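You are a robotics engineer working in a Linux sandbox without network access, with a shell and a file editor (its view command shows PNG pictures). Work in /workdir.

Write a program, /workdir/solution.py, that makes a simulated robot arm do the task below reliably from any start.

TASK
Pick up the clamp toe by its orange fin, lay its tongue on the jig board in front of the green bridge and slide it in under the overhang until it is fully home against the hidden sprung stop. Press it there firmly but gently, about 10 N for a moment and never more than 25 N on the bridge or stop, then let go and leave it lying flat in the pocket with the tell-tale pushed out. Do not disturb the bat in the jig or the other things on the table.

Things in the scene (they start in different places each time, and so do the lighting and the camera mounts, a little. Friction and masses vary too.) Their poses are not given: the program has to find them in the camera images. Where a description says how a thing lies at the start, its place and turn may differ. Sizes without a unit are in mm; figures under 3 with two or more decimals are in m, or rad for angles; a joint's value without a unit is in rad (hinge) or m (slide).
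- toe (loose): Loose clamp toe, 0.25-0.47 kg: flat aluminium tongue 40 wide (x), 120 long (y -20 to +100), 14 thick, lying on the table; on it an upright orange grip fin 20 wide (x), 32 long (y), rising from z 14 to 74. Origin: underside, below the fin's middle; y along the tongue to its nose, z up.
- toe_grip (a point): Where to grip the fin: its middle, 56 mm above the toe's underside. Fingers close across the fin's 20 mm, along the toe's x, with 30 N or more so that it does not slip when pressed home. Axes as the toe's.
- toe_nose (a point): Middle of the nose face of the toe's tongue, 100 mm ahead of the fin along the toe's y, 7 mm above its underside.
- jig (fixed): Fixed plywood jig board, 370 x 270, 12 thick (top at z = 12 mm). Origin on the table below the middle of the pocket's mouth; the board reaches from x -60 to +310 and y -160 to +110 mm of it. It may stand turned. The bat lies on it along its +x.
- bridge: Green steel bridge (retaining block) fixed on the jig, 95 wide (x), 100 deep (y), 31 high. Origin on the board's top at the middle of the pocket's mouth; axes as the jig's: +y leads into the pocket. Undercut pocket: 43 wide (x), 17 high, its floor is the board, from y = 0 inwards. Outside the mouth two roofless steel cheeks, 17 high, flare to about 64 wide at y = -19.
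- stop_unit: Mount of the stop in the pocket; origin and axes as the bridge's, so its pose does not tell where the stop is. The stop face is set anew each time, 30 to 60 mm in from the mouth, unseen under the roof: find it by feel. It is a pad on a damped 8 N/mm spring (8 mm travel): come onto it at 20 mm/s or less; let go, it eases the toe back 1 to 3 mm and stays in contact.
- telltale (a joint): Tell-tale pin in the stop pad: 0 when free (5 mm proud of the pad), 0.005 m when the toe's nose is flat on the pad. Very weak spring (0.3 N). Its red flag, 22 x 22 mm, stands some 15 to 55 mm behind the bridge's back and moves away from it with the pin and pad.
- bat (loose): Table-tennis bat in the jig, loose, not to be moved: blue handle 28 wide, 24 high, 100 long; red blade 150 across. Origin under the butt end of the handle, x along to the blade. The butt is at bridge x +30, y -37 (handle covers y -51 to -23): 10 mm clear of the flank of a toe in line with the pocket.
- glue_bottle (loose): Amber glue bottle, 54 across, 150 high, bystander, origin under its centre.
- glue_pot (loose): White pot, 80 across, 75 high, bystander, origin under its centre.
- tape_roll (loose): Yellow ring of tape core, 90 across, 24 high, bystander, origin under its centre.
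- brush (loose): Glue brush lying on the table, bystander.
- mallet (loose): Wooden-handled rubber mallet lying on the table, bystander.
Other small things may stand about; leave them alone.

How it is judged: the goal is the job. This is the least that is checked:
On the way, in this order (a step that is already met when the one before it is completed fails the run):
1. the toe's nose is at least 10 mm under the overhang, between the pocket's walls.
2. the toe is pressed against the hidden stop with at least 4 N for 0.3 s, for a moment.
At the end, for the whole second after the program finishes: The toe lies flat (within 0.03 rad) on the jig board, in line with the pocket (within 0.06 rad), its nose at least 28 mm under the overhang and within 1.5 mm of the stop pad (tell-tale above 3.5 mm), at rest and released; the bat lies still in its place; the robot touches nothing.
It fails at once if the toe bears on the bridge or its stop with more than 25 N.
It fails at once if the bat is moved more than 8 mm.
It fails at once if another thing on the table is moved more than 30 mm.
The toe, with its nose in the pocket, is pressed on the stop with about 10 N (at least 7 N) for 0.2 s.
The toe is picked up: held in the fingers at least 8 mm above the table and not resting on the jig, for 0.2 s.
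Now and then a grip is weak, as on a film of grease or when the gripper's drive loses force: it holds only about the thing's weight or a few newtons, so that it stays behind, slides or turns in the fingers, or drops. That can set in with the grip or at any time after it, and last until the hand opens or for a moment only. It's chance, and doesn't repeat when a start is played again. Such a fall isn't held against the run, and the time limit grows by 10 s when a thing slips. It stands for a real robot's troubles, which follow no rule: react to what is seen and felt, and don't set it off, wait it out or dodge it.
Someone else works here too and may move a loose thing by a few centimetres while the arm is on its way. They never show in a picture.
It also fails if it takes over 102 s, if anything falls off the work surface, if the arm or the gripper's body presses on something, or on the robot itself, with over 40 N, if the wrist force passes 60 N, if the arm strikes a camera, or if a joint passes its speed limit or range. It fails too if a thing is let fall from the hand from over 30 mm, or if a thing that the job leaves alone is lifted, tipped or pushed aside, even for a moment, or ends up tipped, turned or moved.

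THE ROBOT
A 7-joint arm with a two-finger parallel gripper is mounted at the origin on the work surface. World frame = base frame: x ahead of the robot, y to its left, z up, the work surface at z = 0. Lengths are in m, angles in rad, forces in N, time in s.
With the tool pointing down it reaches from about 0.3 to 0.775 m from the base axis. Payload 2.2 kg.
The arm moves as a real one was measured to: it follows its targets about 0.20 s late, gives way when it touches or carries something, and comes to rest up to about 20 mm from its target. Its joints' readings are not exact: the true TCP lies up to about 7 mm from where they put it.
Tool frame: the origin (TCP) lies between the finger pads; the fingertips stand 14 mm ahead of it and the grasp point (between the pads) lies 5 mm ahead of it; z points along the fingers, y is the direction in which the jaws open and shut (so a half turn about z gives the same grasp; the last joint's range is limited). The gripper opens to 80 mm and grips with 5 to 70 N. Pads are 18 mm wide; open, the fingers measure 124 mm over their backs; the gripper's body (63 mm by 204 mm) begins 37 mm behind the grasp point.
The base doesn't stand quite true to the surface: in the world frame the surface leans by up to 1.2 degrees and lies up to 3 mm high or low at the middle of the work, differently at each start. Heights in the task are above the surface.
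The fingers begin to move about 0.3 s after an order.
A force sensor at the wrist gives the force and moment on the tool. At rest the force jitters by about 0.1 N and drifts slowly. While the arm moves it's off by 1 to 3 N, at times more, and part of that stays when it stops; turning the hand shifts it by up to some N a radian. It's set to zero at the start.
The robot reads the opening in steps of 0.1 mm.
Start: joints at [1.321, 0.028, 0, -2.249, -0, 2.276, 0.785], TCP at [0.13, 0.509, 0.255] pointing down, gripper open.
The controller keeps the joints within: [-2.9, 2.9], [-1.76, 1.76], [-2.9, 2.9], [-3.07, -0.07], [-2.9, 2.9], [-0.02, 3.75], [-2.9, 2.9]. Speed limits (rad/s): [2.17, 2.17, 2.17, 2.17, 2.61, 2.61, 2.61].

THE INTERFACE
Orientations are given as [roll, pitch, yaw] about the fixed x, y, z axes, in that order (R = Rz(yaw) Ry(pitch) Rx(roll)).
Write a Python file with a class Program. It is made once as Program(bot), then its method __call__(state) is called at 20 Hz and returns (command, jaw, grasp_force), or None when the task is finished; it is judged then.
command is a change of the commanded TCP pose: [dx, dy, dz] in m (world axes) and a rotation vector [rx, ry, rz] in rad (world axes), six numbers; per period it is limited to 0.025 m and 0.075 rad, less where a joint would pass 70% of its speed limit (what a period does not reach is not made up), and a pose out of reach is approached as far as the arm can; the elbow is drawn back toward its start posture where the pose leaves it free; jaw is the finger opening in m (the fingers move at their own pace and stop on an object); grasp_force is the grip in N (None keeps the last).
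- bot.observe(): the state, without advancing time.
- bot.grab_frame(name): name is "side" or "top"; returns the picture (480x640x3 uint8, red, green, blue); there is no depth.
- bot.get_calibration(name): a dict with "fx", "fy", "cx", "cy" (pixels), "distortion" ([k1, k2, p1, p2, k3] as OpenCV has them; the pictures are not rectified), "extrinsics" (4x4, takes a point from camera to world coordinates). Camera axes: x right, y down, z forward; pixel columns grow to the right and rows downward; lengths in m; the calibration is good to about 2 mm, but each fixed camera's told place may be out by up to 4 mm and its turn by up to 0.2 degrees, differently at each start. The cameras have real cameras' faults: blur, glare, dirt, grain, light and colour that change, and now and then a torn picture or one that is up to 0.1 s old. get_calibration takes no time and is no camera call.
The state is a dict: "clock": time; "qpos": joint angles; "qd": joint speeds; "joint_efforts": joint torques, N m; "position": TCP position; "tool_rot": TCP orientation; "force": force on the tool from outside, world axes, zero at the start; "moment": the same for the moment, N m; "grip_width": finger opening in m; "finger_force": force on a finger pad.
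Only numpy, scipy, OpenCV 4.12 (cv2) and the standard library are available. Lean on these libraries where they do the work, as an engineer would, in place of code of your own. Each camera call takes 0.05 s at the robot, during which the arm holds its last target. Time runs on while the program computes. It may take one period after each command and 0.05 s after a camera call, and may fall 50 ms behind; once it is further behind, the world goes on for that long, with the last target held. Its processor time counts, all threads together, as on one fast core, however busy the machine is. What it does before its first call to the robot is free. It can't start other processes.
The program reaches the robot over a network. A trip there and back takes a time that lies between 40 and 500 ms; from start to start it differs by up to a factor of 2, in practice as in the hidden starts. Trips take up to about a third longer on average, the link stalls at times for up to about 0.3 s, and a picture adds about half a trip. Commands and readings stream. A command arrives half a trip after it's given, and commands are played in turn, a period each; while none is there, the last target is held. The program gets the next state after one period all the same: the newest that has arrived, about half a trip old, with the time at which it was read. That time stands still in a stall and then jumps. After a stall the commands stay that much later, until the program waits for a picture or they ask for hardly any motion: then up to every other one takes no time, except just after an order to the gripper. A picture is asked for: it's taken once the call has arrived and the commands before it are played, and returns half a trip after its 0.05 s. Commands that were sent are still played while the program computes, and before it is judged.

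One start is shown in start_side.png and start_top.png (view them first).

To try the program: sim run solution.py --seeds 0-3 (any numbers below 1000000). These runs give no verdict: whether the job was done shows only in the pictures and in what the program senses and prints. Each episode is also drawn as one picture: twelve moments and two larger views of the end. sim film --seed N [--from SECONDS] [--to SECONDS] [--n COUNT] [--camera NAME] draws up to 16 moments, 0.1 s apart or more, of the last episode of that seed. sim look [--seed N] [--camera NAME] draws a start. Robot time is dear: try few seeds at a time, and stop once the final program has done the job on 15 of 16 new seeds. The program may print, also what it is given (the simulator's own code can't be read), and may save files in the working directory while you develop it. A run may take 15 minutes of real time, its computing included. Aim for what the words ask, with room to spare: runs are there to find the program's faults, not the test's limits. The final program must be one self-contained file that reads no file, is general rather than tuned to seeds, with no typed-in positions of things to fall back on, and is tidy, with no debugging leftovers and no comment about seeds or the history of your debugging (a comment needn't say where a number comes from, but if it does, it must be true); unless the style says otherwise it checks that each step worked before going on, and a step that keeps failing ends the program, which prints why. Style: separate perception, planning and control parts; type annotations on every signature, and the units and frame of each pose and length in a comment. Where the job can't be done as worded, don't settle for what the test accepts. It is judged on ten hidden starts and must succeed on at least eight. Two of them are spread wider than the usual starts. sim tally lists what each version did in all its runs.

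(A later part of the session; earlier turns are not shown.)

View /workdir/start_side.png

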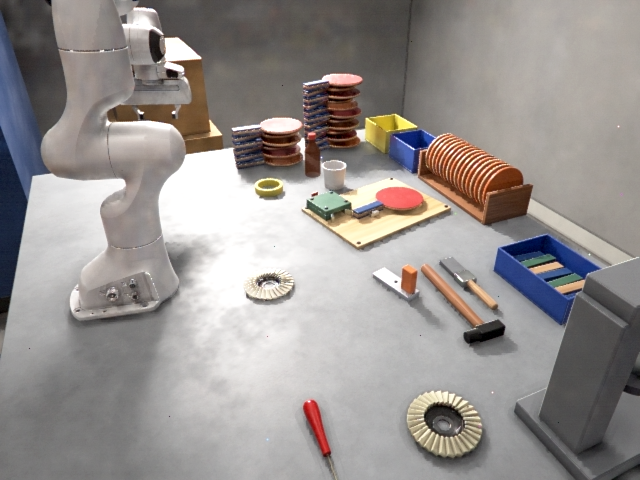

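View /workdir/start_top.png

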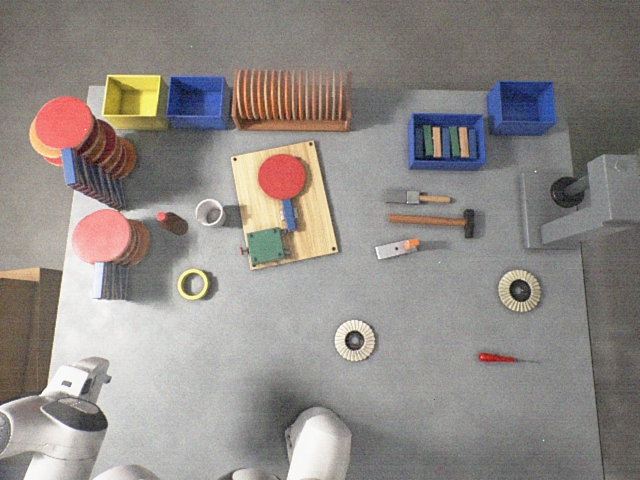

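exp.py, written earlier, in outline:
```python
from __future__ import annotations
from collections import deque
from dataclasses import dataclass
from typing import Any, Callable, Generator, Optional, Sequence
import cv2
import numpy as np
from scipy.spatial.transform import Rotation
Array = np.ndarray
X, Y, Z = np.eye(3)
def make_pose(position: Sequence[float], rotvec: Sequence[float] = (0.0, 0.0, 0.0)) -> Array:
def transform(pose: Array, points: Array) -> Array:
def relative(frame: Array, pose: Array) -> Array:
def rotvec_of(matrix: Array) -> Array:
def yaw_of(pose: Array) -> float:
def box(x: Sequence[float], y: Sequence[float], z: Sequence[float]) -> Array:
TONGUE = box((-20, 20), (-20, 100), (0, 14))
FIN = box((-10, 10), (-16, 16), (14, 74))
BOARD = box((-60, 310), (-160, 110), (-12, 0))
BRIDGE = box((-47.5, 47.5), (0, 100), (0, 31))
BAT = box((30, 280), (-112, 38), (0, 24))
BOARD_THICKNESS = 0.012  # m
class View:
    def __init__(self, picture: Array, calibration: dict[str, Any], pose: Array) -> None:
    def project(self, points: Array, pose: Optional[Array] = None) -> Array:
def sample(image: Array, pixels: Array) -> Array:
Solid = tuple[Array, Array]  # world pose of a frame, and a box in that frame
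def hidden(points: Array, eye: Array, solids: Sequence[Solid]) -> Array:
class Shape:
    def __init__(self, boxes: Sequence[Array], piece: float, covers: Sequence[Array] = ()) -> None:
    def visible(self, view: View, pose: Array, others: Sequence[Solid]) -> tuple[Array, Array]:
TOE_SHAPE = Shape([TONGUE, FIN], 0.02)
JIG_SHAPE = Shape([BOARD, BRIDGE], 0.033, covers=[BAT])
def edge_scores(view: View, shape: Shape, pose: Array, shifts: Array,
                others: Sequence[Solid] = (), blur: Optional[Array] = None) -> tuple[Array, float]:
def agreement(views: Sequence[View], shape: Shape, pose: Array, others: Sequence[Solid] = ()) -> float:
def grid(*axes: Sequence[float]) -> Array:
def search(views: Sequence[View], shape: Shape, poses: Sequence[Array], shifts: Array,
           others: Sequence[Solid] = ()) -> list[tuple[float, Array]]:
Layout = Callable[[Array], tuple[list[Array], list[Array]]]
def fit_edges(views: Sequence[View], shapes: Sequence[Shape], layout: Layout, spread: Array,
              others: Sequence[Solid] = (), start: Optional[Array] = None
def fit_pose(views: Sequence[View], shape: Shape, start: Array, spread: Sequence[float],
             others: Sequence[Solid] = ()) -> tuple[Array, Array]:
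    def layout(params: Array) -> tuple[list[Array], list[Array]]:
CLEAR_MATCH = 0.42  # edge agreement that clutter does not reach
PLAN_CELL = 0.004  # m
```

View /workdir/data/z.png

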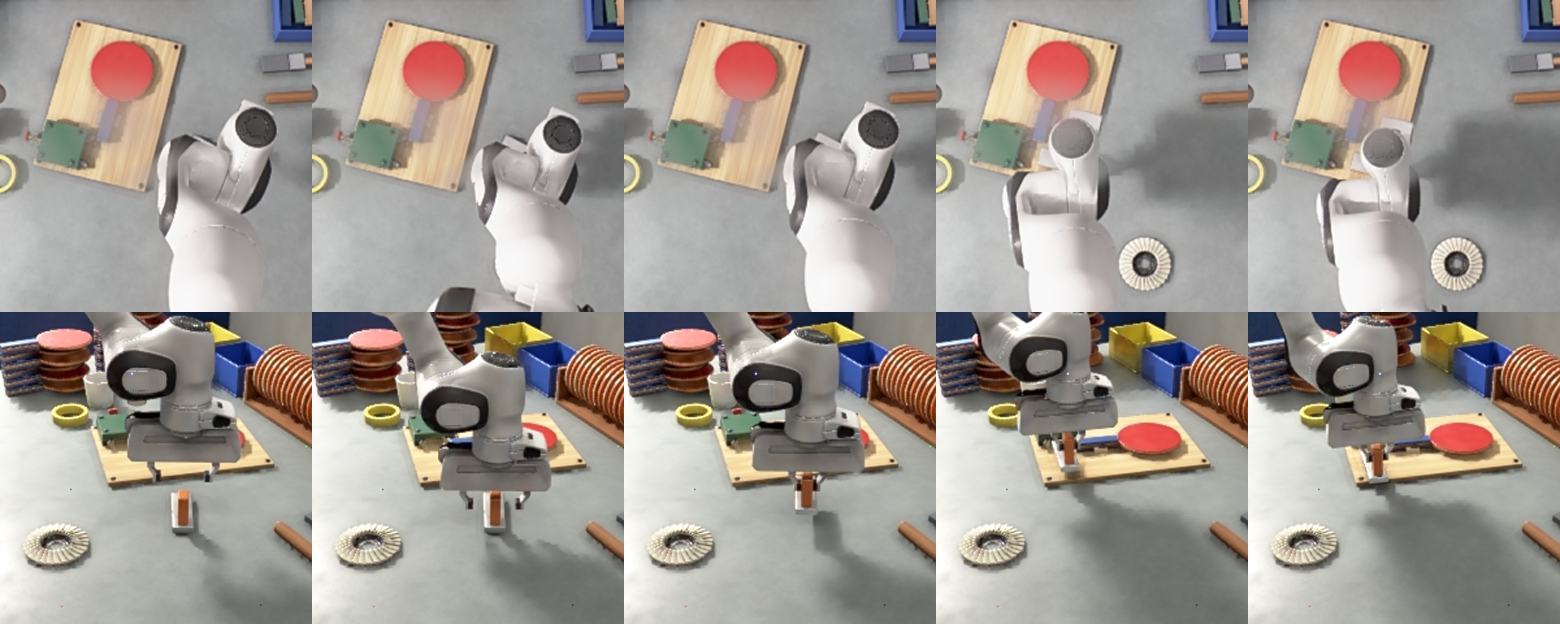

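```bash
cd /workdir; cat > kin.py <<'E'
import numpy as np
DH=[(0,.333,0),(0,0,-np.pi/2),(0,.316,np.pi/2),(.0825,0,np.pi/2),(-.0825,.384,-np.pi/2),(0,0,np.pi/2),(.088,0,np.pi/2)]
def fk(q):
    T=np.eye(4);F=[]
    for (a,d,al),t in zip(DH,q):
        ca,sa,c,s=np.cos(al),np.sin(al),np.cos(t),np.sin(t)
        T=T@np.array([[c,-s,0,a],[s*ca,c*ca,-sa,-d*sa],[s*sa,c*sa,ca,d*ca],[0,0,0,1]]);F.append(T)
    return F
def jac(q,p):
    F=fk(q);return np.array([np.r_[np.cross(T[:3,2],p-T[:3,3]),T[:3,2]] for T in F]).T
E
cat > id.py <<'E'
import pickle
from exp import *
from kin import *
np.set_printoptions(precision=1,suppress=True,linewidth=220,floatmode='fixed',sign=' ')
d=pickle.load(open('data/exp0.pkl','rb'));L=d['log']
for i in(0,300,500): print(relative(fk(L[i][0]['qpos'])[-1],tool(L[i][0]))[:3]*1e3)
for i in list(range(90,150,10))+list(range(280,360,4))+list(range(456,950,6)):
    st=L[i][0];c=L[i-10][1];M=tool(st);J=jac(st['qpos'],M[:3,3])
    e=np.r_[c[:3,3]-M[:3,3],rotvec_of(c[:3,:3]@M[:3,:3].T)]
    print(i,L[i][2][:4],np.linalg.pinv(J)@e*1e3,(st['qpos']-L[456][0]['qpos'])*1e3,(st['joint_efforts']-L[456][0]['joint_efforts'])*10)
E
python3 id.py
```

```text
[[ 707.1  707.1   -0.0   -0.0]
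 [-707.1  707.1   -0.0   -0.0]
 [   0.0    0.0 1000.0  205.6]]
[[ 707.1  707.1    0.0    0.0]
 [-707.1  707.1   -0.0   -0.0]
 [  -0.0    0.0 1000.0  205.6]]
[[ 707.1  707.1    0.0    0.0]
 [-707.1  707.1   -0.0   -0.0]
 [  -0.0    0.0 1000.0  205.6]]
90 hove [-38.1  76.4  15.0  60.7  55.9  19.9 -61.4] [ 145.0  -36.3 -482.2   52.2  211.8 -132.3 -283.2] [ -9.8  46.5 -14.4  21.8  13.5  -3.6  -6.6]
100 hove [ -7.7  16.7   2.9  17.3   7.1  16.0 -15.0] [  48.8   14.4 -407.2   95.9  220.3 -126.4 -300.0] [-16.6  28.9 -19.7  19.5   4.4  -3.8  -4.9]
110 hove [  1.1  12.8  -6.4  15.1 -12.5  16.0   3.3] [  -9.8   14.5 -350.6   98.4  212.9 -122.5 -300.0] [-15.6  20.0 -13.9  20.4  -2.4  -3.2  -2.1]
120 hove [  2.5  23.2  -7.7  23.1 -13.6  19.2  10.5] [ -67.7   15.1 -299.3  105.7  190.4 -108.1 -300.0] [-14.4  23.9  -9.3  19.1  -2.9  -3.5  -1.1]
130 hove [  6.0  18.5  -9.6  18.2 -16.3  16.9  19.8] [-112.5   16.8 -258.2  110.0  169.5 -103.9 -292.5] [-16.1  17.8  -7.3  22.0  -2.8  -3.2   0.2]
140 hove [ 17.8  19.2 -19.9  18.2 -35.7  17.4  50.0] [-147.2   16.8 -225.0  110.7  150.4 -102.4 -279.0] [-15.9  15.9  -4.5  21.3  -2.9  -2.5   0.6]
280 clos [  9.7  15.4 -12.8  11.9 -10.8  20.2  15.9] [-301.4  164.2  -73.5  130.8   57.5   32.1 -196.6] [-16.4  -5.9   9.4  -5.3  -3.1  -3.6  -0.0]
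284 clos [  9.8  15.4 -12.9  11.9 -10.8  20.2  16.0] [-302.1  164.2  -72.8  130.9   56.8   32.1 -196.2] [-16.4  -5.7   9.3  -5.1  -3.5  -3.0   0.6]
288 lift [  9.8  15.4 -12.9  11.9 -10.8  20.2  16.0] [-302.8  164.2  -72.3  130.9   56.2   32.1 -195.8] [-16.0  -6.1   9.3  -5.2  -3.6  -3.4   0.0]
292 lift [  9.8  15.4 -12.9  11.9 -10.8  20.2  16.0] [-303.4  164.2  -71.7  130.9   55.6   32.1 -195.3] [-15.9  -6.1   9.6  -5.8  -3.0  -3.2   0.1]
296 lift [  9.8  14.9 -13.0  11.8 -10.9  19.8  16.0] [-304.2  164.2  -71.1  130.9   54.9   32.1 -194.8] [-16.0  -6.1   9.7  -5.1  -3.4  -3.3  -0.1]
300 lift [ 10.2   3.7 -13.5   9.4 -11.5  11.0  16.5] [-304.7  164.2  -70.6  130.8   54.4   32.1 -194.4] [-15.8  -7.8   9.6  -4.8  -3.4  -3.4   0.9]
304 lift [ 10.7 -17.6 -14.5   4.9 -12.5  -5.8  17.3] [-305.1  164.2  -70.2  130.9   53.8   32.1 -194.0] [-15.6 -22.8   9.5   1.2  -3.4  -4.5   0.4]
308 lift [ 11.3 -43.3 -15.7  -0.9 -13.6 -26.1  18.4] [-305.5  164.2  -69.8  131.3   53.1   32.1 -193.8] [-16.2 -45.4   9.6   9.9  -3.4  -6.5  -0.3]
312 lift [ 11.3 -61.9 -16.3  -5.4 -14.4 -45.3  18.7] [-305.6  158.9  -69.7  131.2   51.9   32.1 -192.7] [-16.7 -53.1   9.8  11.4  -2.9 -11.9  -0.1]
316 lift [ 11.1 -61.3 -16.3  -7.3 -15.6 -48.2  19.4] [-305.8  142.4  -69.7  131.3   51.2   20.8 -192.1] [-16.3 -45.8   9.5  10.3  -2.4 -11.8   0.5]
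320 lift [ 10.5 -40.8 -15.3  -6.3 -16.3 -30.4  19.8] [-306.4  118.5  -69.7  131.2   50.5   -1.4 -191.7] [-16.4 -35.8   9.0   7.4  -2.9 -12.2   0.2]
324 lift [ 10.1 -29.4 -14.7  -5.7 -16.4 -20.0  19.9] [-306.8  107.4  -69.6  131.3   50.1  -12.0 -191.5] [-16.1 -34.2   9.5   7.9  -3.0 -12.1   0.3]
328 lift [ 10.1 -28.5 -14.6  -5.7 -16.4 -18.6  19.8] [-307.1  106.5  -69.4  131.3   49.8  -13.4 -191.3] [-16.3 -36.9   9.6   8.7  -2.7 -12.1  -0.1]
332 lift [ 10.1 -28.6 -14.5  -5.7 -16.4 -18.3  19.8] [-307.4  106.5  -69.1  131.2   49.6  -13.7 -191.2] [-16.2 -35.7   9.4   8.4  -3.0 -12.0   0.5]
336 lift [ 10.1 -28.5 -14.5  -5.7 -16.3 -18.3  19.8] [-307.6  106.5  -69.0  131.3   49.5  -13.7 -191.1] [-16.2 -37.0   9.5   9.1  -2.9 -12.0   0.8]
340 lift [ 10.2 -32.0 -14.8  -7.2 -16.6 -21.2  20.2] [-307.9  106.5  -68.7  131.3   49.3  -13.7 -191.0] [-16.2 -36.4   9.4   8.7  -3.3 -11.5   0.0]
344 lift [ 12.0 -71.3 -17.3 -24.4 -19.5 -54.1  23.8] [-308.1  106.5  -68.5  131.3   49.1  -14.2 -190.8] [-16.3 -40.5   9.0   9.8  -2.3 -12.0  -0.1]
348 lift [ 11.8 -73.0 -17.1 -25.7 -19.5 -52.3  23.8] [-308.2  104.8  -68.5  131.2   48.7  -18.9 -190.3] [-16.3 -51.2   8.9  11.8  -2.8 -11.8   0.5]
352 carr [ 10.1 -51.1 -15.1 -21.9 -19.3 -24.6  22.1] [-308.5   83.5  -68.5  129.0   47.4  -47.6 -188.3] [-15.8 -31.8   8.2   6.5  -2.6 -11.9   0.0]
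356 carr [  9.3 -31.4 -14.1 -10.4 -19.5 -14.5  21.8] [-308.9   63.7  -68.5  118.1   46.6  -58.3 -187.4] [-16.0 -29.2   8.4  10.6  -2.4 -12.0  -0.3]
456 carr [ 13.5 -37.5 -18.5 -26.5 -30.6  21.8  32.6] [ 0.0  0.0  0.0  0.0  0.0  0.0  0.0] [ 0.0  0.0  0.0  0.0  0.0  0.0  0.0]
462 ramp [ 12.1 -32.4 -14.1 -21.4 -24.8  19.9  28.4] [ 14.0  -5.2 -16.3  -4.9   0.0   1.8  -0.0] [ 1.3  0.2 -0.6  0.3  1.5 -0.0 -1.4]
468 ramp [ 12.1 -32.4 -14.1 -21.4 -24.7  19.9  28.3] [ 14.0  -5.2 -16.3  -4.9  -0.0   1.8   0.0] [ 1.1  0.7 -0.9  0.6  1.8  0.5 -0.6]
474 ramp [  7.7 -34.2 -15.4 -24.6 -23.7  21.2  21.8] [ 14.0  -5.2 -16.4  -5.0  -0.0   1.9   0.0] [-0.4  0.5 -2.0  0.1  2.1  0.3 -1.1]
480 ramp [  4.5 -35.1 -13.8 -25.5 -21.7  21.4  13.2] [ 14.0  -6.6 -21.6  -7.8   0.0   3.3   0.0] [-1.2  1.4 -1.3  0.2  2.1  0.4 -3.1]
486 ramp [  1.2 -35.2 -12.4 -25.7 -19.8  21.5   4.6] [ 14.0  -8.6 -26.5 -11.3   0.0   4.8   0.0] [-3.6  2.0 -1.7 -0.6  3.3  0.4 -5.0]
492 ramp [ -2.1 -35.1 -11.0 -25.7 -17.8  21.6  -4.0] [ 14.0 -10.8 -31.6 -15.0   0.0   6.3   0.0] [-6.1  2.9 -2.2 -0.4  2.9  0.1 -6.4]
498 ramp [ -5.3 -35.1  -9.8 -25.7 -15.7  21.6 -11.9] [ 14.0 -12.9 -36.6 -18.5   0.0   7.7  -0.8] [-8.0  3.4 -2.6 -1.0  4.2  0.3 -7.1]
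504 ramp [ -7.7 -35.1  -9.1 -25.8 -13.0  21.8 -15.7] [ 14.1 -14.9 -41.8 -21.9   0.0   9.1  -6.2] [-10.1   4.8  -3.3  -0.5   5.1   0.1  -7.5]
510 ramp [ -9.6 -34.9  -8.4 -25.6 -10.1  21.8 -18.3] [ 14.1 -17.0 -47.5 -25.5   0.0  10.6 -13.0] [-14.3   5.5  -3.2  -1.6   6.3   0.4  -7.4]
516 ramp [-11.2 -34.9  -7.9 -25.5  -7.8  21.9 -20.4] [ 12.2 -19.0 -51.6 -28.9   0.0  12.1 -19.9] [-15.3   6.4  -4.0  -2.1   7.3   0.2  -6.9]
522 ramp [ -8.5 -33.7  -6.3 -23.5  -7.0  21.1 -16.5] [  6.7 -21.0 -54.0 -32.3   0.0  13.5 -28.3] [-14.9   7.0  -4.0  -1.6   7.4  -0.0  -7.2]
528 ramp [ -5.8 -32.4  -5.0 -21.5  -7.0  20.4 -12.4] [  3.6 -22.3 -54.9 -34.3   0.0  14.2 -32.4] [-13.4   7.4  -3.5  -1.6   7.6  -0.2  -7.6]
534 ramp [ -5.8 -32.2  -5.1 -21.3  -7.0  20.3 -12.3] [  3.6 -22.5 -54.9 -34.5  -0.0  14.3 -32.5] [-14.0   7.9  -2.8  -1.9   7.4   0.3  -7.1]
540 ramp [ -1.3 -30.6  -3.6 -18.6  -7.9  19.1  -5.6] [  3.6 -22.6 -54.9 -34.5   0.0  14.3 -32.5] [-12.5   8.2  -1.5  -1.6   7.6   0.6  -6.4]
546 ramp [  4.0 -28.8  -1.8 -15.3  -8.9  17.5   2.4] [  3.6 -22.5 -54.9 -34.5   0.0  14.4 -32.5] [-4.3  8.0  5.7  0.6  6.7  0.1 -6.2]
552 ramp [  9.3 -26.9  -0.1 -12.0  -9.9  15.9  10.5] [  3.7 -22.5 -54.9 -34.5  -0.0  14.5 -32.5] [ 2.1  7.6 11.7  2.7  6.1  0.4 -5.2]
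558 ramp [ 11.3 -25.0  -1.0  -8.6  -9.9  14.2  17.7] [  9.3 -22.5 -54.3 -34.5   0.0  14.7 -32.5] [ 1.6  8.2 11.1  5.8  6.1  0.5 -3.2]
564 ramp [ 13.3 -23.0  -2.1  -5.0 -10.0  12.4  25.1] [ 14.8 -22.5 -53.4 -34.5   0.1  14.9 -32.5] [ 1.0  8.1 10.7  7.7  6.4  0.3 -1.5]
570 ramp [ 15.3 -20.9  -3.1  -1.5 -10.0  10.6  32.3] [ 20.3 -22.5 -52.7 -34.5   0.0  15.1 -32.5] [ 1.0  8.4 11.0 10.9  6.8 -0.5  0.6]
576 ramp [ 16.4 -18.9  -3.5   2.3 -10.6   8.8  35.5] [ 25.9 -22.5 -51.9 -34.5   0.0  15.3 -28.0] [ 1.4  8.4 10.8 13.4  6.8 -0.2 -0.2]
582 ramp [ 15.9 -16.7  -4.3   4.8 -11.4   7.1  34.9] [ 33.3 -22.5 -50.9 -33.2   0.0  15.3 -19.7] [ 1.5 10.2 11.5 13.9  6.1 -0.5 -0.1]
588 ramp [ 14.4 -15.5  -5.1   5.2 -11.7   6.2  32.6] [ 38.6 -22.5 -50.3 -31.6   0.0  15.3 -13.5] [ 1.2 11.2 11.1 14.1  5.8 -1.3 -0.1]
594 ramp [ 10.4 -15.4  -6.7   3.9 -11.3   6.2  26.7] [ 44.0 -22.5 -50.1 -30.1   0.0  15.3  -8.0] [-0.9 12.1  9.2 13.9  6.3 -1.5  0.2]
600 ramp [ 10.3 -15.4  -6.7   3.9 -11.3   6.2  26.6] [ 44.1 -22.5 -50.1 -30.1   0.0  15.3  -7.9] [ 1.2 12.0  9.2 14.2  5.8 -1.5 -0.1]
606 ramp [ 11.3 -19.2  -6.4  -2.5 -11.5   8.7  28.1] [ 44.1 -22.5 -50.1 -30.1   0.0  15.3  -7.9] [ 1.2 11.5  8.7 12.9  6.0 -1.6  0.2]
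612 ramp [ 11.5 -23.8  -6.4 -10.1 -11.7  11.7  28.7] [ 45.4 -22.5 -50.1 -30.1   0.0  15.3  -6.8] [ 1.0 11.7  8.4  6.9  6.0 -1.2  0.2]
618 ramp [ 11.4 -28.4  -6.6 -17.7 -11.7  14.7  28.6] [ 47.3 -22.5 -50.1 -30.1   0.0  15.3  -5.0] [ 1.1 11.0  8.4  1.6  6.2 -2.1 -0.3]
624 ramp [ 11.5 -32.9  -6.6 -24.8 -11.8  17.7  28.7] [ 48.9 -22.5 -50.1 -30.6   0.0  15.3  -3.4] [ 0.8  9.9  8.0 -1.7  6.8 -1.5  0.3]
630 ramp [ 11.4 -37.3  -6.6 -28.6 -11.8  20.7  28.6] [ 50.7 -22.8 -50.2 -34.4  -0.0  15.3  -1.7] [ 1.0  7.2  7.2 -2.3  6.2 -0.3  0.6]
636 ramp [ 11.3 -38.4  -6.6 -30.3 -11.9  23.0  28.8] [ 52.3 -26.3 -50.1 -40.3  -0.0  15.8  -0.0] [ 0.8  8.5  7.5 -2.3  6.3 -0.1  0.3]
642 ramp [ 11.3 -38.5  -6.6 -30.9 -12.2  23.6  29.1] [ 53.9 -30.9 -50.1 -47.2   0.0  18.0   1.6] [ 1.2 11.0  6.9 -3.4  6.2  0.1  0.3]
648 ramp [ 11.3 -38.4  -6.6 -30.5 -12.5  23.5  29.2] [ 55.7 -35.7 -50.1 -55.0   0.0  20.9   3.5] [ 1.0 13.6  6.8 -3.6  6.3 -0.3  0.3]
654 ramp [ 10.7 -36.3  -6.8 -27.0 -12.6  22.2  28.6] [ 57.3 -40.1 -50.1 -62.1   0.0  23.4   5.1] [ 0.6 15.8  6.5 -3.8  5.9  0.3 -0.0]
660 ramp [  9.8 -32.5  -7.2 -21.3 -12.7  20.3  27.4] [ 58.6 -44.0 -50.1 -67.8   0.0  25.3   6.3] [ 1.1 17.3  6.0 -3.6  6.2  0.1 -0.2]
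666 ramp [  9.8 -32.2  -7.1 -21.1 -12.7  20.2  27.4] [ 58.6 -44.4 -50.1 -68.0  -0.0  25.3   6.3] [ 1.4 17.6  5.5 -4.2  6.7  0.2 -0.1]
672 ramp [  8.7 -28.4  -7.5 -14.8 -12.4  17.7  25.9] [ 58.7 -44.4 -50.1 -68.0  -0.0  25.4   6.3] [ 0.8 16.9  5.1 -2.9  7.1  0.5 -0.1]
678 ramp [  7.5 -23.8  -8.0  -7.4 -12.2  14.3  24.0] [ 58.7 -44.4 -50.1 -68.0   0.0  25.9   6.3] [-0.8 17.9  2.7  3.3  6.8  0.5 -0.3]
684 ramp [  6.3 -19.2  -8.5   0.1 -12.0  10.8  22.1] [ 58.7 -44.4 -50.1 -68.0  -0.0  26.4   6.3] [-3.0 18.3  0.4  8.3  7.3  0.0 -0.2]
690 ramp [  5.2 -14.7  -8.9   7.2 -11.8   7.5  20.2] [ 58.6 -44.4 -50.1 -67.5   0.0  26.7   6.3] [-4.4 19.6 -0.5 12.2  7.4 -0.6 -0.4]
696 ramp [  3.9 -10.0  -9.4  11.6 -11.5   4.7  18.3] [ 58.7 -44.4 -50.1 -64.4   0.0  26.7   6.3] [-6.1 22.9 -2.8 12.5  8.2 -1.6 -0.5]
702 ramp [  2.7  -5.2  -9.8  15.3 -11.2   1.8  16.5] [ 58.7 -44.4 -50.1 -60.5  -0.0  26.7   6.3] [-8.1 25.9 -3.9 12.5  8.3 -2.3 -0.9]
708 ramp [  1.8  -0.6  -9.8  20.2 -10.9  -1.1  14.5] [ 58.7 -44.4 -50.8 -57.8   0.0  26.7   6.3] [-8.7 28.2 -4.2 13.8  8.1 -4.1 -1.1]
714 ramp [  1.1   4.2  -9.4  24.0 -10.3  -3.9  12.4] [ 58.7 -44.4 -52.0 -54.0   0.0  26.7   6.3] [-9.1 31.2 -4.9 14.1  8.1 -5.0 -2.1]
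720 ramp [ 0.9  6.6 -9.0 24.3 -9.9 -5.3 11.3] [ 58.7 -44.4 -53.0 -50.4   0.0  26.7   6.3] [-10.1  34.6  -4.2  14.7   8.5  -6.3  -2.0]
726 touc [ 1.2  5.1 -8.5 20.8 -9.6 -5.3 11.2] [ 58.7 -42.8 -53.7 -46.9   0.0  26.7   6.3] [-10.3  33.0  -4.0  14.6   8.6  -6.7  -1.9]
732 touc [ 1.2  4.2 -8.5 20.3 -9.6 -5.3 11.2] [ 58.7 -41.9 -53.7 -46.3   0.0  26.7   6.3] [-10.5  32.9  -4.3  15.3   8.9  -6.6  -2.1]
738 touc [ 1.3 11.0 -8.6 20.8 -9.8  0.9 11.4] [ 58.7 -41.8 -53.7 -46.3  -0.0  26.7   6.3] [-10.9  34.8  -4.6  14.8   7.8  -6.3  -2.2]
744 touc [  1.6  13.6  -8.8  20.4 -10.0   8.4  11.6] [ 58.7 -36.3 -53.7 -45.2   0.0  26.7   6.3] [-11.2  32.2  -3.9  14.3   8.2  -3.3  -2.4]
750 touc [  1.8  14.9  -9.0  18.9 -10.1  15.8  11.8] [ 58.7 -29.5 -53.7 -43.0   0.0  26.7   6.3] [-10.3  31.2  -3.2  13.4   8.1  -0.6  -1.9]
756 touc [  2.0  15.9  -9.2  17.4 -10.2  22.7  12.0] [ 58.7 -22.3 -53.7 -40.6   0.0  27.2   6.3] [-10.0  30.0  -3.5  12.5   8.1   0.7  -2.1]
762 touc [  2.4  15.8  -9.5  17.1 -10.2  23.6  12.2] [ 58.6 -14.0 -53.7 -39.4   0.0  33.5   6.3] [-10.0  28.3  -3.6  10.8   8.1   0.8  -2.0]
768 touc [  2.8  15.8  -9.8  17.0 -10.3  23.6  12.4] [ 58.7  -5.7 -53.7 -38.3   0.0  40.8   6.3] [-10.5  27.0  -3.4   9.9   8.1   0.6  -2.2]
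774 touc [  3.2  15.9 -10.1  17.0 -10.4  23.8  12.6] [ 58.6   2.5 -53.7 -37.2   0.0  47.9   6.3] [-10.3  26.0  -3.4   8.3   8.2   0.5  -1.6]
780 touc [  3.5  16.6 -10.5  17.1 -10.4  24.4  12.8] [ 58.7  10.2 -53.7 -36.1  -0.0  54.4   6.3] [-9.7 25.0 -3.2  7.5  8.0  0.9 -1.8]
786 touc [  3.9  16.9 -10.8  17.0 -10.5  24.7  12.9] [ 58.7  18.3 -53.7 -34.9   0.0  61.3   6.3] [-10.2  23.7  -3.2   5.8   7.8   0.2  -2.0]
792 touc [  4.4  17.0 -11.2  17.1 -10.5  24.8  13.1] [ 58.6  26.6 -53.7 -33.6  -0.0  68.4   6.3] [-10.1  22.1  -3.2   4.0   7.8   0.2  -2.0]
798 touc [  4.8  17.0 -11.5  17.1 -10.5  24.8  13.2] [ 58.7  35.1 -53.7 -32.2   0.0  75.4   6.3] [-9.9 21.4 -2.7  3.4  7.9  0.5 -2.0]
804 touc [  5.2  18.2 -11.7  17.1 -10.5  25.4  13.4] [ 58.7  42.4 -53.8 -30.8   0.0  81.9   6.3] [-9.7 23.5 -2.5 -0.3  7.6 -0.1 -1.7]
810 touc [  5.5  25.0 -11.9  18.4 -10.6  28.8  13.6] [ 58.7  44.3 -53.9 -30.6  -0.0  85.7   6.3] [-9.8 30.2 -2.4 -2.7  7.7 -0.5 -2.2]
816 touc [  5.9  31.1 -12.0  20.0 -10.7  31.1  13.8] [ 58.7  46.7 -54.2 -30.6   0.0  90.4   6.3] [-9.2 38.2 -2.1 -6.4  8.2 -0.4 -1.8]
822 touc [  6.1  39.5 -12.1  21.4 -10.9  37.6  14.1] [ 58.7  46.9 -54.3 -30.6  -0.0  91.1   6.3] [-8.9 44.5 -1.6 -9.0  7.3  0.7 -2.4]
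828 touc [  6.4  47.9 -12.3  22.9 -11.1  44.2  14.3] [ 58.6  47.1 -54.3 -30.6  -0.0  91.5   6.3] [ -9.2  53.8  -2.0 -11.9   7.7   0.5  -1.7]
834 touc [  6.6  56.3 -12.4  24.4 -11.3  50.5  14.6] [ 58.7  47.4 -54.3 -30.6   0.0  92.4   6.3] [ -8.8  61.0  -1.3 -15.4   7.9   0.7  -1.9]
840 touc [  6.6  59.0 -12.4  24.9 -11.3  52.6  14.7] [ 58.7  47.5 -54.4 -30.6   0.0  92.7   6.3] [ -8.1  68.5  -1.6 -17.8   7.8   1.7  -1.9]
846 touc [  6.7  59.0 -12.4  24.9 -11.4  52.5  14.6] [ 58.7  47.5 -54.4 -30.6   0.0  92.8   6.3] [ -8.1  69.2  -1.8 -18.4   7.7   1.8  -2.1]
852 slid [  6.6  59.0 -12.5  24.9 -11.3  52.5  14.7] [ 58.7  47.6 -54.4 -30.6  -0.0  92.8   6.3] [ -8.4  69.4  -1.7 -18.0   7.9   1.6  -1.8]
858 slid [  6.7  59.0 -12.5  24.9 -11.3  52.5  14.7] [ 58.7  47.6 -54.4 -30.6   0.0  92.8   6.3] [ -8.0  69.0  -2.0 -17.8   7.5   1.3  -1.7]
864 slid [ 10.1  60.1 -12.0  27.1 -11.9  51.4  19.1] [ 58.7  47.6 -54.3 -30.6   0.0  92.8   6.3] [ -6.4  69.8  -0.4 -17.7   7.2   1.4  -1.4]
870 slid [ 15.2  61.8 -11.3  30.3 -12.8  49.8  25.7] [ 58.7  47.5 -54.4 -30.6   0.0  92.8   6.3] [  0.4  69.5   4.9 -15.1   6.7   1.5  -0.8]
876 slid [ 20.2  63.2 -10.7  33.6 -13.5  46.9  32.3] [ 59.0  47.8 -54.4 -30.6   0.0  94.1   6.3] [  7.2  69.2  10.1 -13.7   6.6   0.5  -0.6]
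882 slid [ 24.4  62.8 -10.8  33.8 -13.9  43.6  38.5] [ 60.7  49.9 -54.4 -27.5   0.0  95.6   6.3] [ 11.5  68.5  12.5 -15.7   6.1  -1.0   0.7]
888 slid [ 27.8  61.4 -11.2  32.2 -13.9  41.8  44.3] [ 63.6  52.9 -54.4 -22.5   0.0  95.7   6.4] [ 14.3  67.5  14.7 -17.5   5.7  -1.8   1.7]
894 slid [ 29.3  59.7 -11.4  30.3 -14.2  39.9  46.1] [ 68.1  56.2 -54.4 -17.1   0.0  95.7  10.7] [ 16.0  66.6  15.6 -19.2   5.6  -2.5   1.2]
900 slid [ 30.5  58.8 -11.3  29.5 -14.8  37.9  47.0] [ 72.5  58.7 -54.3 -12.8  -0.0  95.7  16.0] [ 16.7  66.4  17.1 -20.6   5.2  -3.3   1.4]
906 slid [ 25.9  56.0 -12.0  25.2 -14.3  37.6  40.6] [ 77.7  61.5 -54.4  -8.2  -0.0  95.7  22.0] [ 15.5  66.0  16.0 -21.5   4.7  -4.2   0.9]
912 unlo [ 25.6  55.8 -12.0  24.9 -14.2  37.6  40.1] [ 78.1  61.7 -54.4  -7.9   0.0  95.7  22.4] [ 16.4  66.2  16.3 -20.6   5.5  -4.3   1.1]
918 unlo [ 25.6  53.5 -12.0  24.4 -14.2  35.8  40.0] [ 78.1  61.7 -54.4  -7.9   0.1  95.6  22.4] [ 16.3  65.7  16.2 -20.9   5.7  -4.1   1.5]
924 unlo [ 25.5  46.8 -11.9  23.2 -14.0  30.1  39.8] [ 78.1  61.6 -54.4  -7.9   0.0  95.7  22.4] [ 16.6  62.7  16.0 -19.3   5.2  -4.3   1.1]
930 unlo [ 25.3  40.0 -11.7  22.0 -13.9  24.6  39.6] [ 78.1  61.6 -54.4  -7.8   0.1  95.7  22.4] [ 16.6  54.9  16.6 -16.6   5.6  -5.3   0.9]
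936 unlo [ 24.6  33.2 -11.8  20.6 -13.6  19.0  39.0] [ 78.8  61.7 -54.4  -7.6   0.0  95.7  22.8] [ 14.2  50.1  14.3 -15.5   5.0  -5.5   1.2]
942 unlo [ 21.6  26.0 -11.9  18.4 -13.2  13.3  34.6] [ 81.9  62.1 -54.4  -6.5   0.0  95.7  26.7] [ 11.0  42.5  11.7 -13.6   6.1  -6.7   0.8]
948 unlo [ 20.5  21.5 -12.0  17.5 -13.0   9.5  33.1] [ 83.0  62.1 -54.4  -6.4  -0.0  95.7  28.1] [ 10.1  35.6  10.4 -11.1   5.7  -7.3   0.0]
```

```bash
cd /workdir; cat > id2.py <<'E'
import pickle
from exp import *
from kin import *
np.set_printoptions(precision=2,suppress=True,linewidth=220)
d=pickle.load(open('data/exp0.pkl','rb'));L=d['log']
C=np.array([np.r_[c[:3,3],rotvec_of(c[:3,:3]@L[600][1][:3,:3].T)] for _,c,_ in L])
for lag in (8,10,11,12,13,14,15):
 for fl in(0,):
  A=[];y=[]
  for i in range(480,950):
    st=L[i][0];c=L[i-lag][1];M=tool(st);q=st['qpos'];J=jac(q,M[:3,3]-M[:3,2]*0.0)
    e=np.r_[c[:3,3]-M[:3,3],rotvec_of(c[:3,:3]@M[:3,:3].T)];dq=np.linalg.pinv(J)@e
    Jf=jac(q,fk(q)[-1][:3,3]+M[:3,2]*.107)
    for k,j in enumerate((1,3,5)):
        r=np.zeros(7+12);r[0]=J[:3,j]@e[:3];r[1]=J[3:,j]@e[3:];r[2+k]=dq[j];r[5]=Jf[:3,j]@Jf[:3]@dq
        r[7+4*k:11+4*k]=[1,*(q-L[600][0]['qpos'])[[1,3,5]]];A.append(r);y.append(st['joint_efforts'][j])
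  A=np.array(A);y=np.array(y);p=np.linalg.lstsq(A,y,rcond=None)[0];print(lag,np.std(A@p-y),p)
E
python3 id2.py
```

```text
8 0.289735490369274 [ 291.05 -642.8    21.     13.49   26.55   31.07   -0.    -48.45 -711.02  680.45  709.21   32.7   638.43 -632.45 -657.79   18.93  661.56 -656.39 -666.53]
10 0.21919935275792263 [ 233.66 -501.05   22.38   13.37   28.51  133.05   -0.    -44.62 -559.99  528.62  552.64   28.98  497.34 -492.31 -513.46   15.3   516.06 -512.37 -520.53]
11 0.18244865111459344 [ 204.97 -424.64   23.65   13.86   28.86  175.29   -0.    -42.59 -478.11  446.49  468.61   27.01  420.83 -416.56 -436.     13.36  438.43 -435.45 -442.48]
12 0.14607070772428615 [ 176.52 -347.11   25.33   14.76   28.76  210.84    0.    -40.56 -394.69  362.9   383.5    25.04  343.   -339.69 -357.71   11.4   360.2  -357.87 -363.7 ]
13 0.11200189489746712 [ 148.29 -270.51   27.37   16.05   28.2   239.74   -0.    -38.56 -311.87  279.99  299.49   23.11  265.96 -263.79 -280.7     9.47  283.4  -281.68 -286.26]
14 0.08405218044439446 [ 119.78 -196.67   29.73   17.71   27.21  262.99    0.    -36.66 -231.65  199.72  218.56   21.28  191.63 -190.76 -206.84    7.63  209.86 -208.68 -211.96]
15 0.07000871057563539 [  90.2  -126.9    32.25   19.71   25.83  281.97   -0.    -34.89 -155.63  123.68  142.34   19.58  121.47 -122.05 -137.53    5.89  140.83 -140.13 -142.1 ]
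```

```bash
cd /workdir; cat > id2.py <<'E'
import pickle
from exp import *
from kin import *
np.set_printoptions(precision=2,suppress=True,linewidth=220)
d=pickle.load(open('data/exp0.pkl','rb'));L=d['log']
KQ=np.array([40,30,50,25,35,25,10.])
for lag in (13,14,15,16,17,18):
 for off in(0.107,0.2056):
  A=[];y=[]
  for i in range(480,950):
    st=L[i][0];c=L[i-lag][1];M=tool(st);q=st['qpos'];J=jac(q,M[:3,3])
    e=np.r_[c[:3,3]-M[:3,3],rotvec_of(c[:3,:3]@M[:3,:3].T)];dq=np.linalg.pinv(J)@e
    Jf=jac(q,fk(q)[-1][:3,3]+M[:3,2]*off)
    for k,j in enumerate((1,3,5)):
        r=np.zeros(3+9);r[0]=Jf[:3,j]@Jf[:3]@dq;r[1]=J[3:,j]@e[3:];r[2]=dq[j]*KQ[j]
        r[3+3*k:6+3*k]=[1,*(q-L[600][0]['qpos'])[[1,3]]];A.append(r);y.append(st['joint_efforts'][j])
  A=np.array(A);y=np.array(y);p=np.linalg.lstsq(A,y,rcond=None)[0];print(lag,off,np.std(A@p-y),p)
E
python3 id2.py
```

```text
13 0.107 0.12317035760429161 [398.88  19.39   0.87 -31.22 -13.4  -15.76  15.93 -14.63  17.03   2.25   2.12  -0.53]
13 0.2056 0.14283236067630511 [330.74  21.32   1.07 -31.12  -8.87 -20.78  15.68 -20.87  24.48   2.01  -2.64   5.42]
14 0.107 0.09234610315737392 [393.87  17.72   0.91 -31.26 -13.14 -17.    15.98 -15.21  16.36   2.29   1.52  -0.46]
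14 0.2056 0.11881672482665215 [327.23  19.62   1.1  -31.15  -8.79 -21.72  15.72 -21.25  23.42   2.04  -3.1    5.17]
15 0.107 0.07568689896484082 [384.6   16.23   0.95 -31.31 -12.4  -18.55  16.04 -16.02  15.79   2.32   0.85  -0.35]
15 0.2056 0.10711698777828209 [320.4   18.05   1.14 -31.2   -8.29 -22.95  15.79 -21.79  22.4    2.08  -3.57   4.9 ]
16 0.107 0.0807962454641036 [371.89  14.93   0.99 -31.38 -11.25 -20.38  16.11 -17.01  15.32   2.36   0.16  -0.23]
16 0.2056 0.11088858684739444 [310.77  16.65   1.17 -31.26  -7.41 -24.42  15.86 -22.46  21.43   2.12  -4.04   4.61]
17 0.107 0.10312957808880198 [356.59  13.85   1.03 -31.44  -9.75 -22.44  16.18 -18.12  14.93   2.39  -0.53  -0.13]
17 0.2056 0.127915479052551 [298.91  15.44   1.2  -31.33  -6.19 -26.13  15.93 -23.21  20.52   2.16  -4.48   4.3 ]
18 0.107 0.13295636010244963 [339.55  12.99   1.07 -31.52  -7.95 -24.69  16.25 -19.27  14.58   2.41  -1.19  -0.04]
18 0.2056 0.15281490839524164 [285.45  14.44   1.23 -31.41  -4.68 -28.02  16.01 -24.    19.66   2.2   -4.88   3.98]
```

```bash
cd /workdir; cat > id3.py <<'E'
import pickle
from exp import *
from kin import *
np.set_printoptions(precision=2,suppress=True,linewidth=220)
d=pickle.load(open('data/exp0.pkl','rb'));L=d['log']
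KQ=np.diag([40,30,50,25,35,25,10.]);KX=np.diag([400]*3+[15]*3)
T=[];V=[];I=[]
for i in range(20,948):
    st=L[i][0];c=L[i-15][1];M=tool(st);q=st['qpos'];J=jac(q,M[:3,3])
    e=np.r_[c[:3,3]-M[:3,3],rotvec_of(c[:3,:3]@M[:3,:3].T)];dq=np.linalg.pinv(J)@e
    Jf=jac(q,fk(q)[-1][:3,3]+M[:3,2]*.107);K=Jf.T@KX@Jf+KQ
    T.append(K@dq+J.T@np.r_[st['force'],st['moment']]);V.append((L[i+2][0]['qpos']-L[i-2][0]['qpos'])/.2);I.append(i)
    if i==850: print(np.linalg.inv(K) is None or J@np.linalg.inv(K)@J.T*1e3)
T=np.array(T);V=np.array(V);I=np.array(I)
for j in range(7):
    p=T[(V[:,j]>.004)&(V[:,j]<.06)&(I>300),j];n=T[(V[:,j]<-.004)&(V[:,j]>-.06)&(I>300),j]
    print(j+1,len(p),len(n),np.percentile(p,[25,50,75]) if len(p) else 0,np.percentile(n,[25,50,75]) if len(n) else 0)
# moment reference point
for i in(340,450,850): print(L[i][0]['force'],L[i][0]['moment'])
E
python3 id3.py
```

```text
[[ 2.1   0.    0.68  0.3  -4.29 -0.1 ]
 [ 0.    2.1   0.06  1.08 -0.31  1.25]
 [ 0.68  0.06  1.59  0.2  -2.55  0.01]
 [ 0.3   1.08  0.2   4.22 -1.66 -2.91]
 [-4.29 -0.31 -2.55 -1.66 21.13 -0.2 ]
 [-0.1   1.25  0.01 -2.91 -0.2  43.86]]
1 178 15 [0.6  0.72 0.83] [-1.33 -1.21 -1.15]
2 113 126 [0.59 0.73 1.01] [-1.86 -1.71 -1.58]
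3 17 92 [-0.63  0.24  0.64] [-1.2  -1.03 -0.9 ]
4 117 128 [0.74 1.23 1.37] [-0.49 -0.34 -0.18]
5 0 52 0 [-1.36 -1.24 -0.78]
6 171 16 [0.83 0.89 0.95] [-0.36 -0.3  -0.23]
7 132 32 [0.46 0.47 0.48] [-0.26 -0.26 -0.25]
[ 0.28  0.36 -3.6 ] [-0.12  0.06  0.  ]
[ 0.06  0.33 -3.69] [-0.13  0.   -0.01]
[-4.63 -1.03 10.96] [0.04 1.42 0.12]
```

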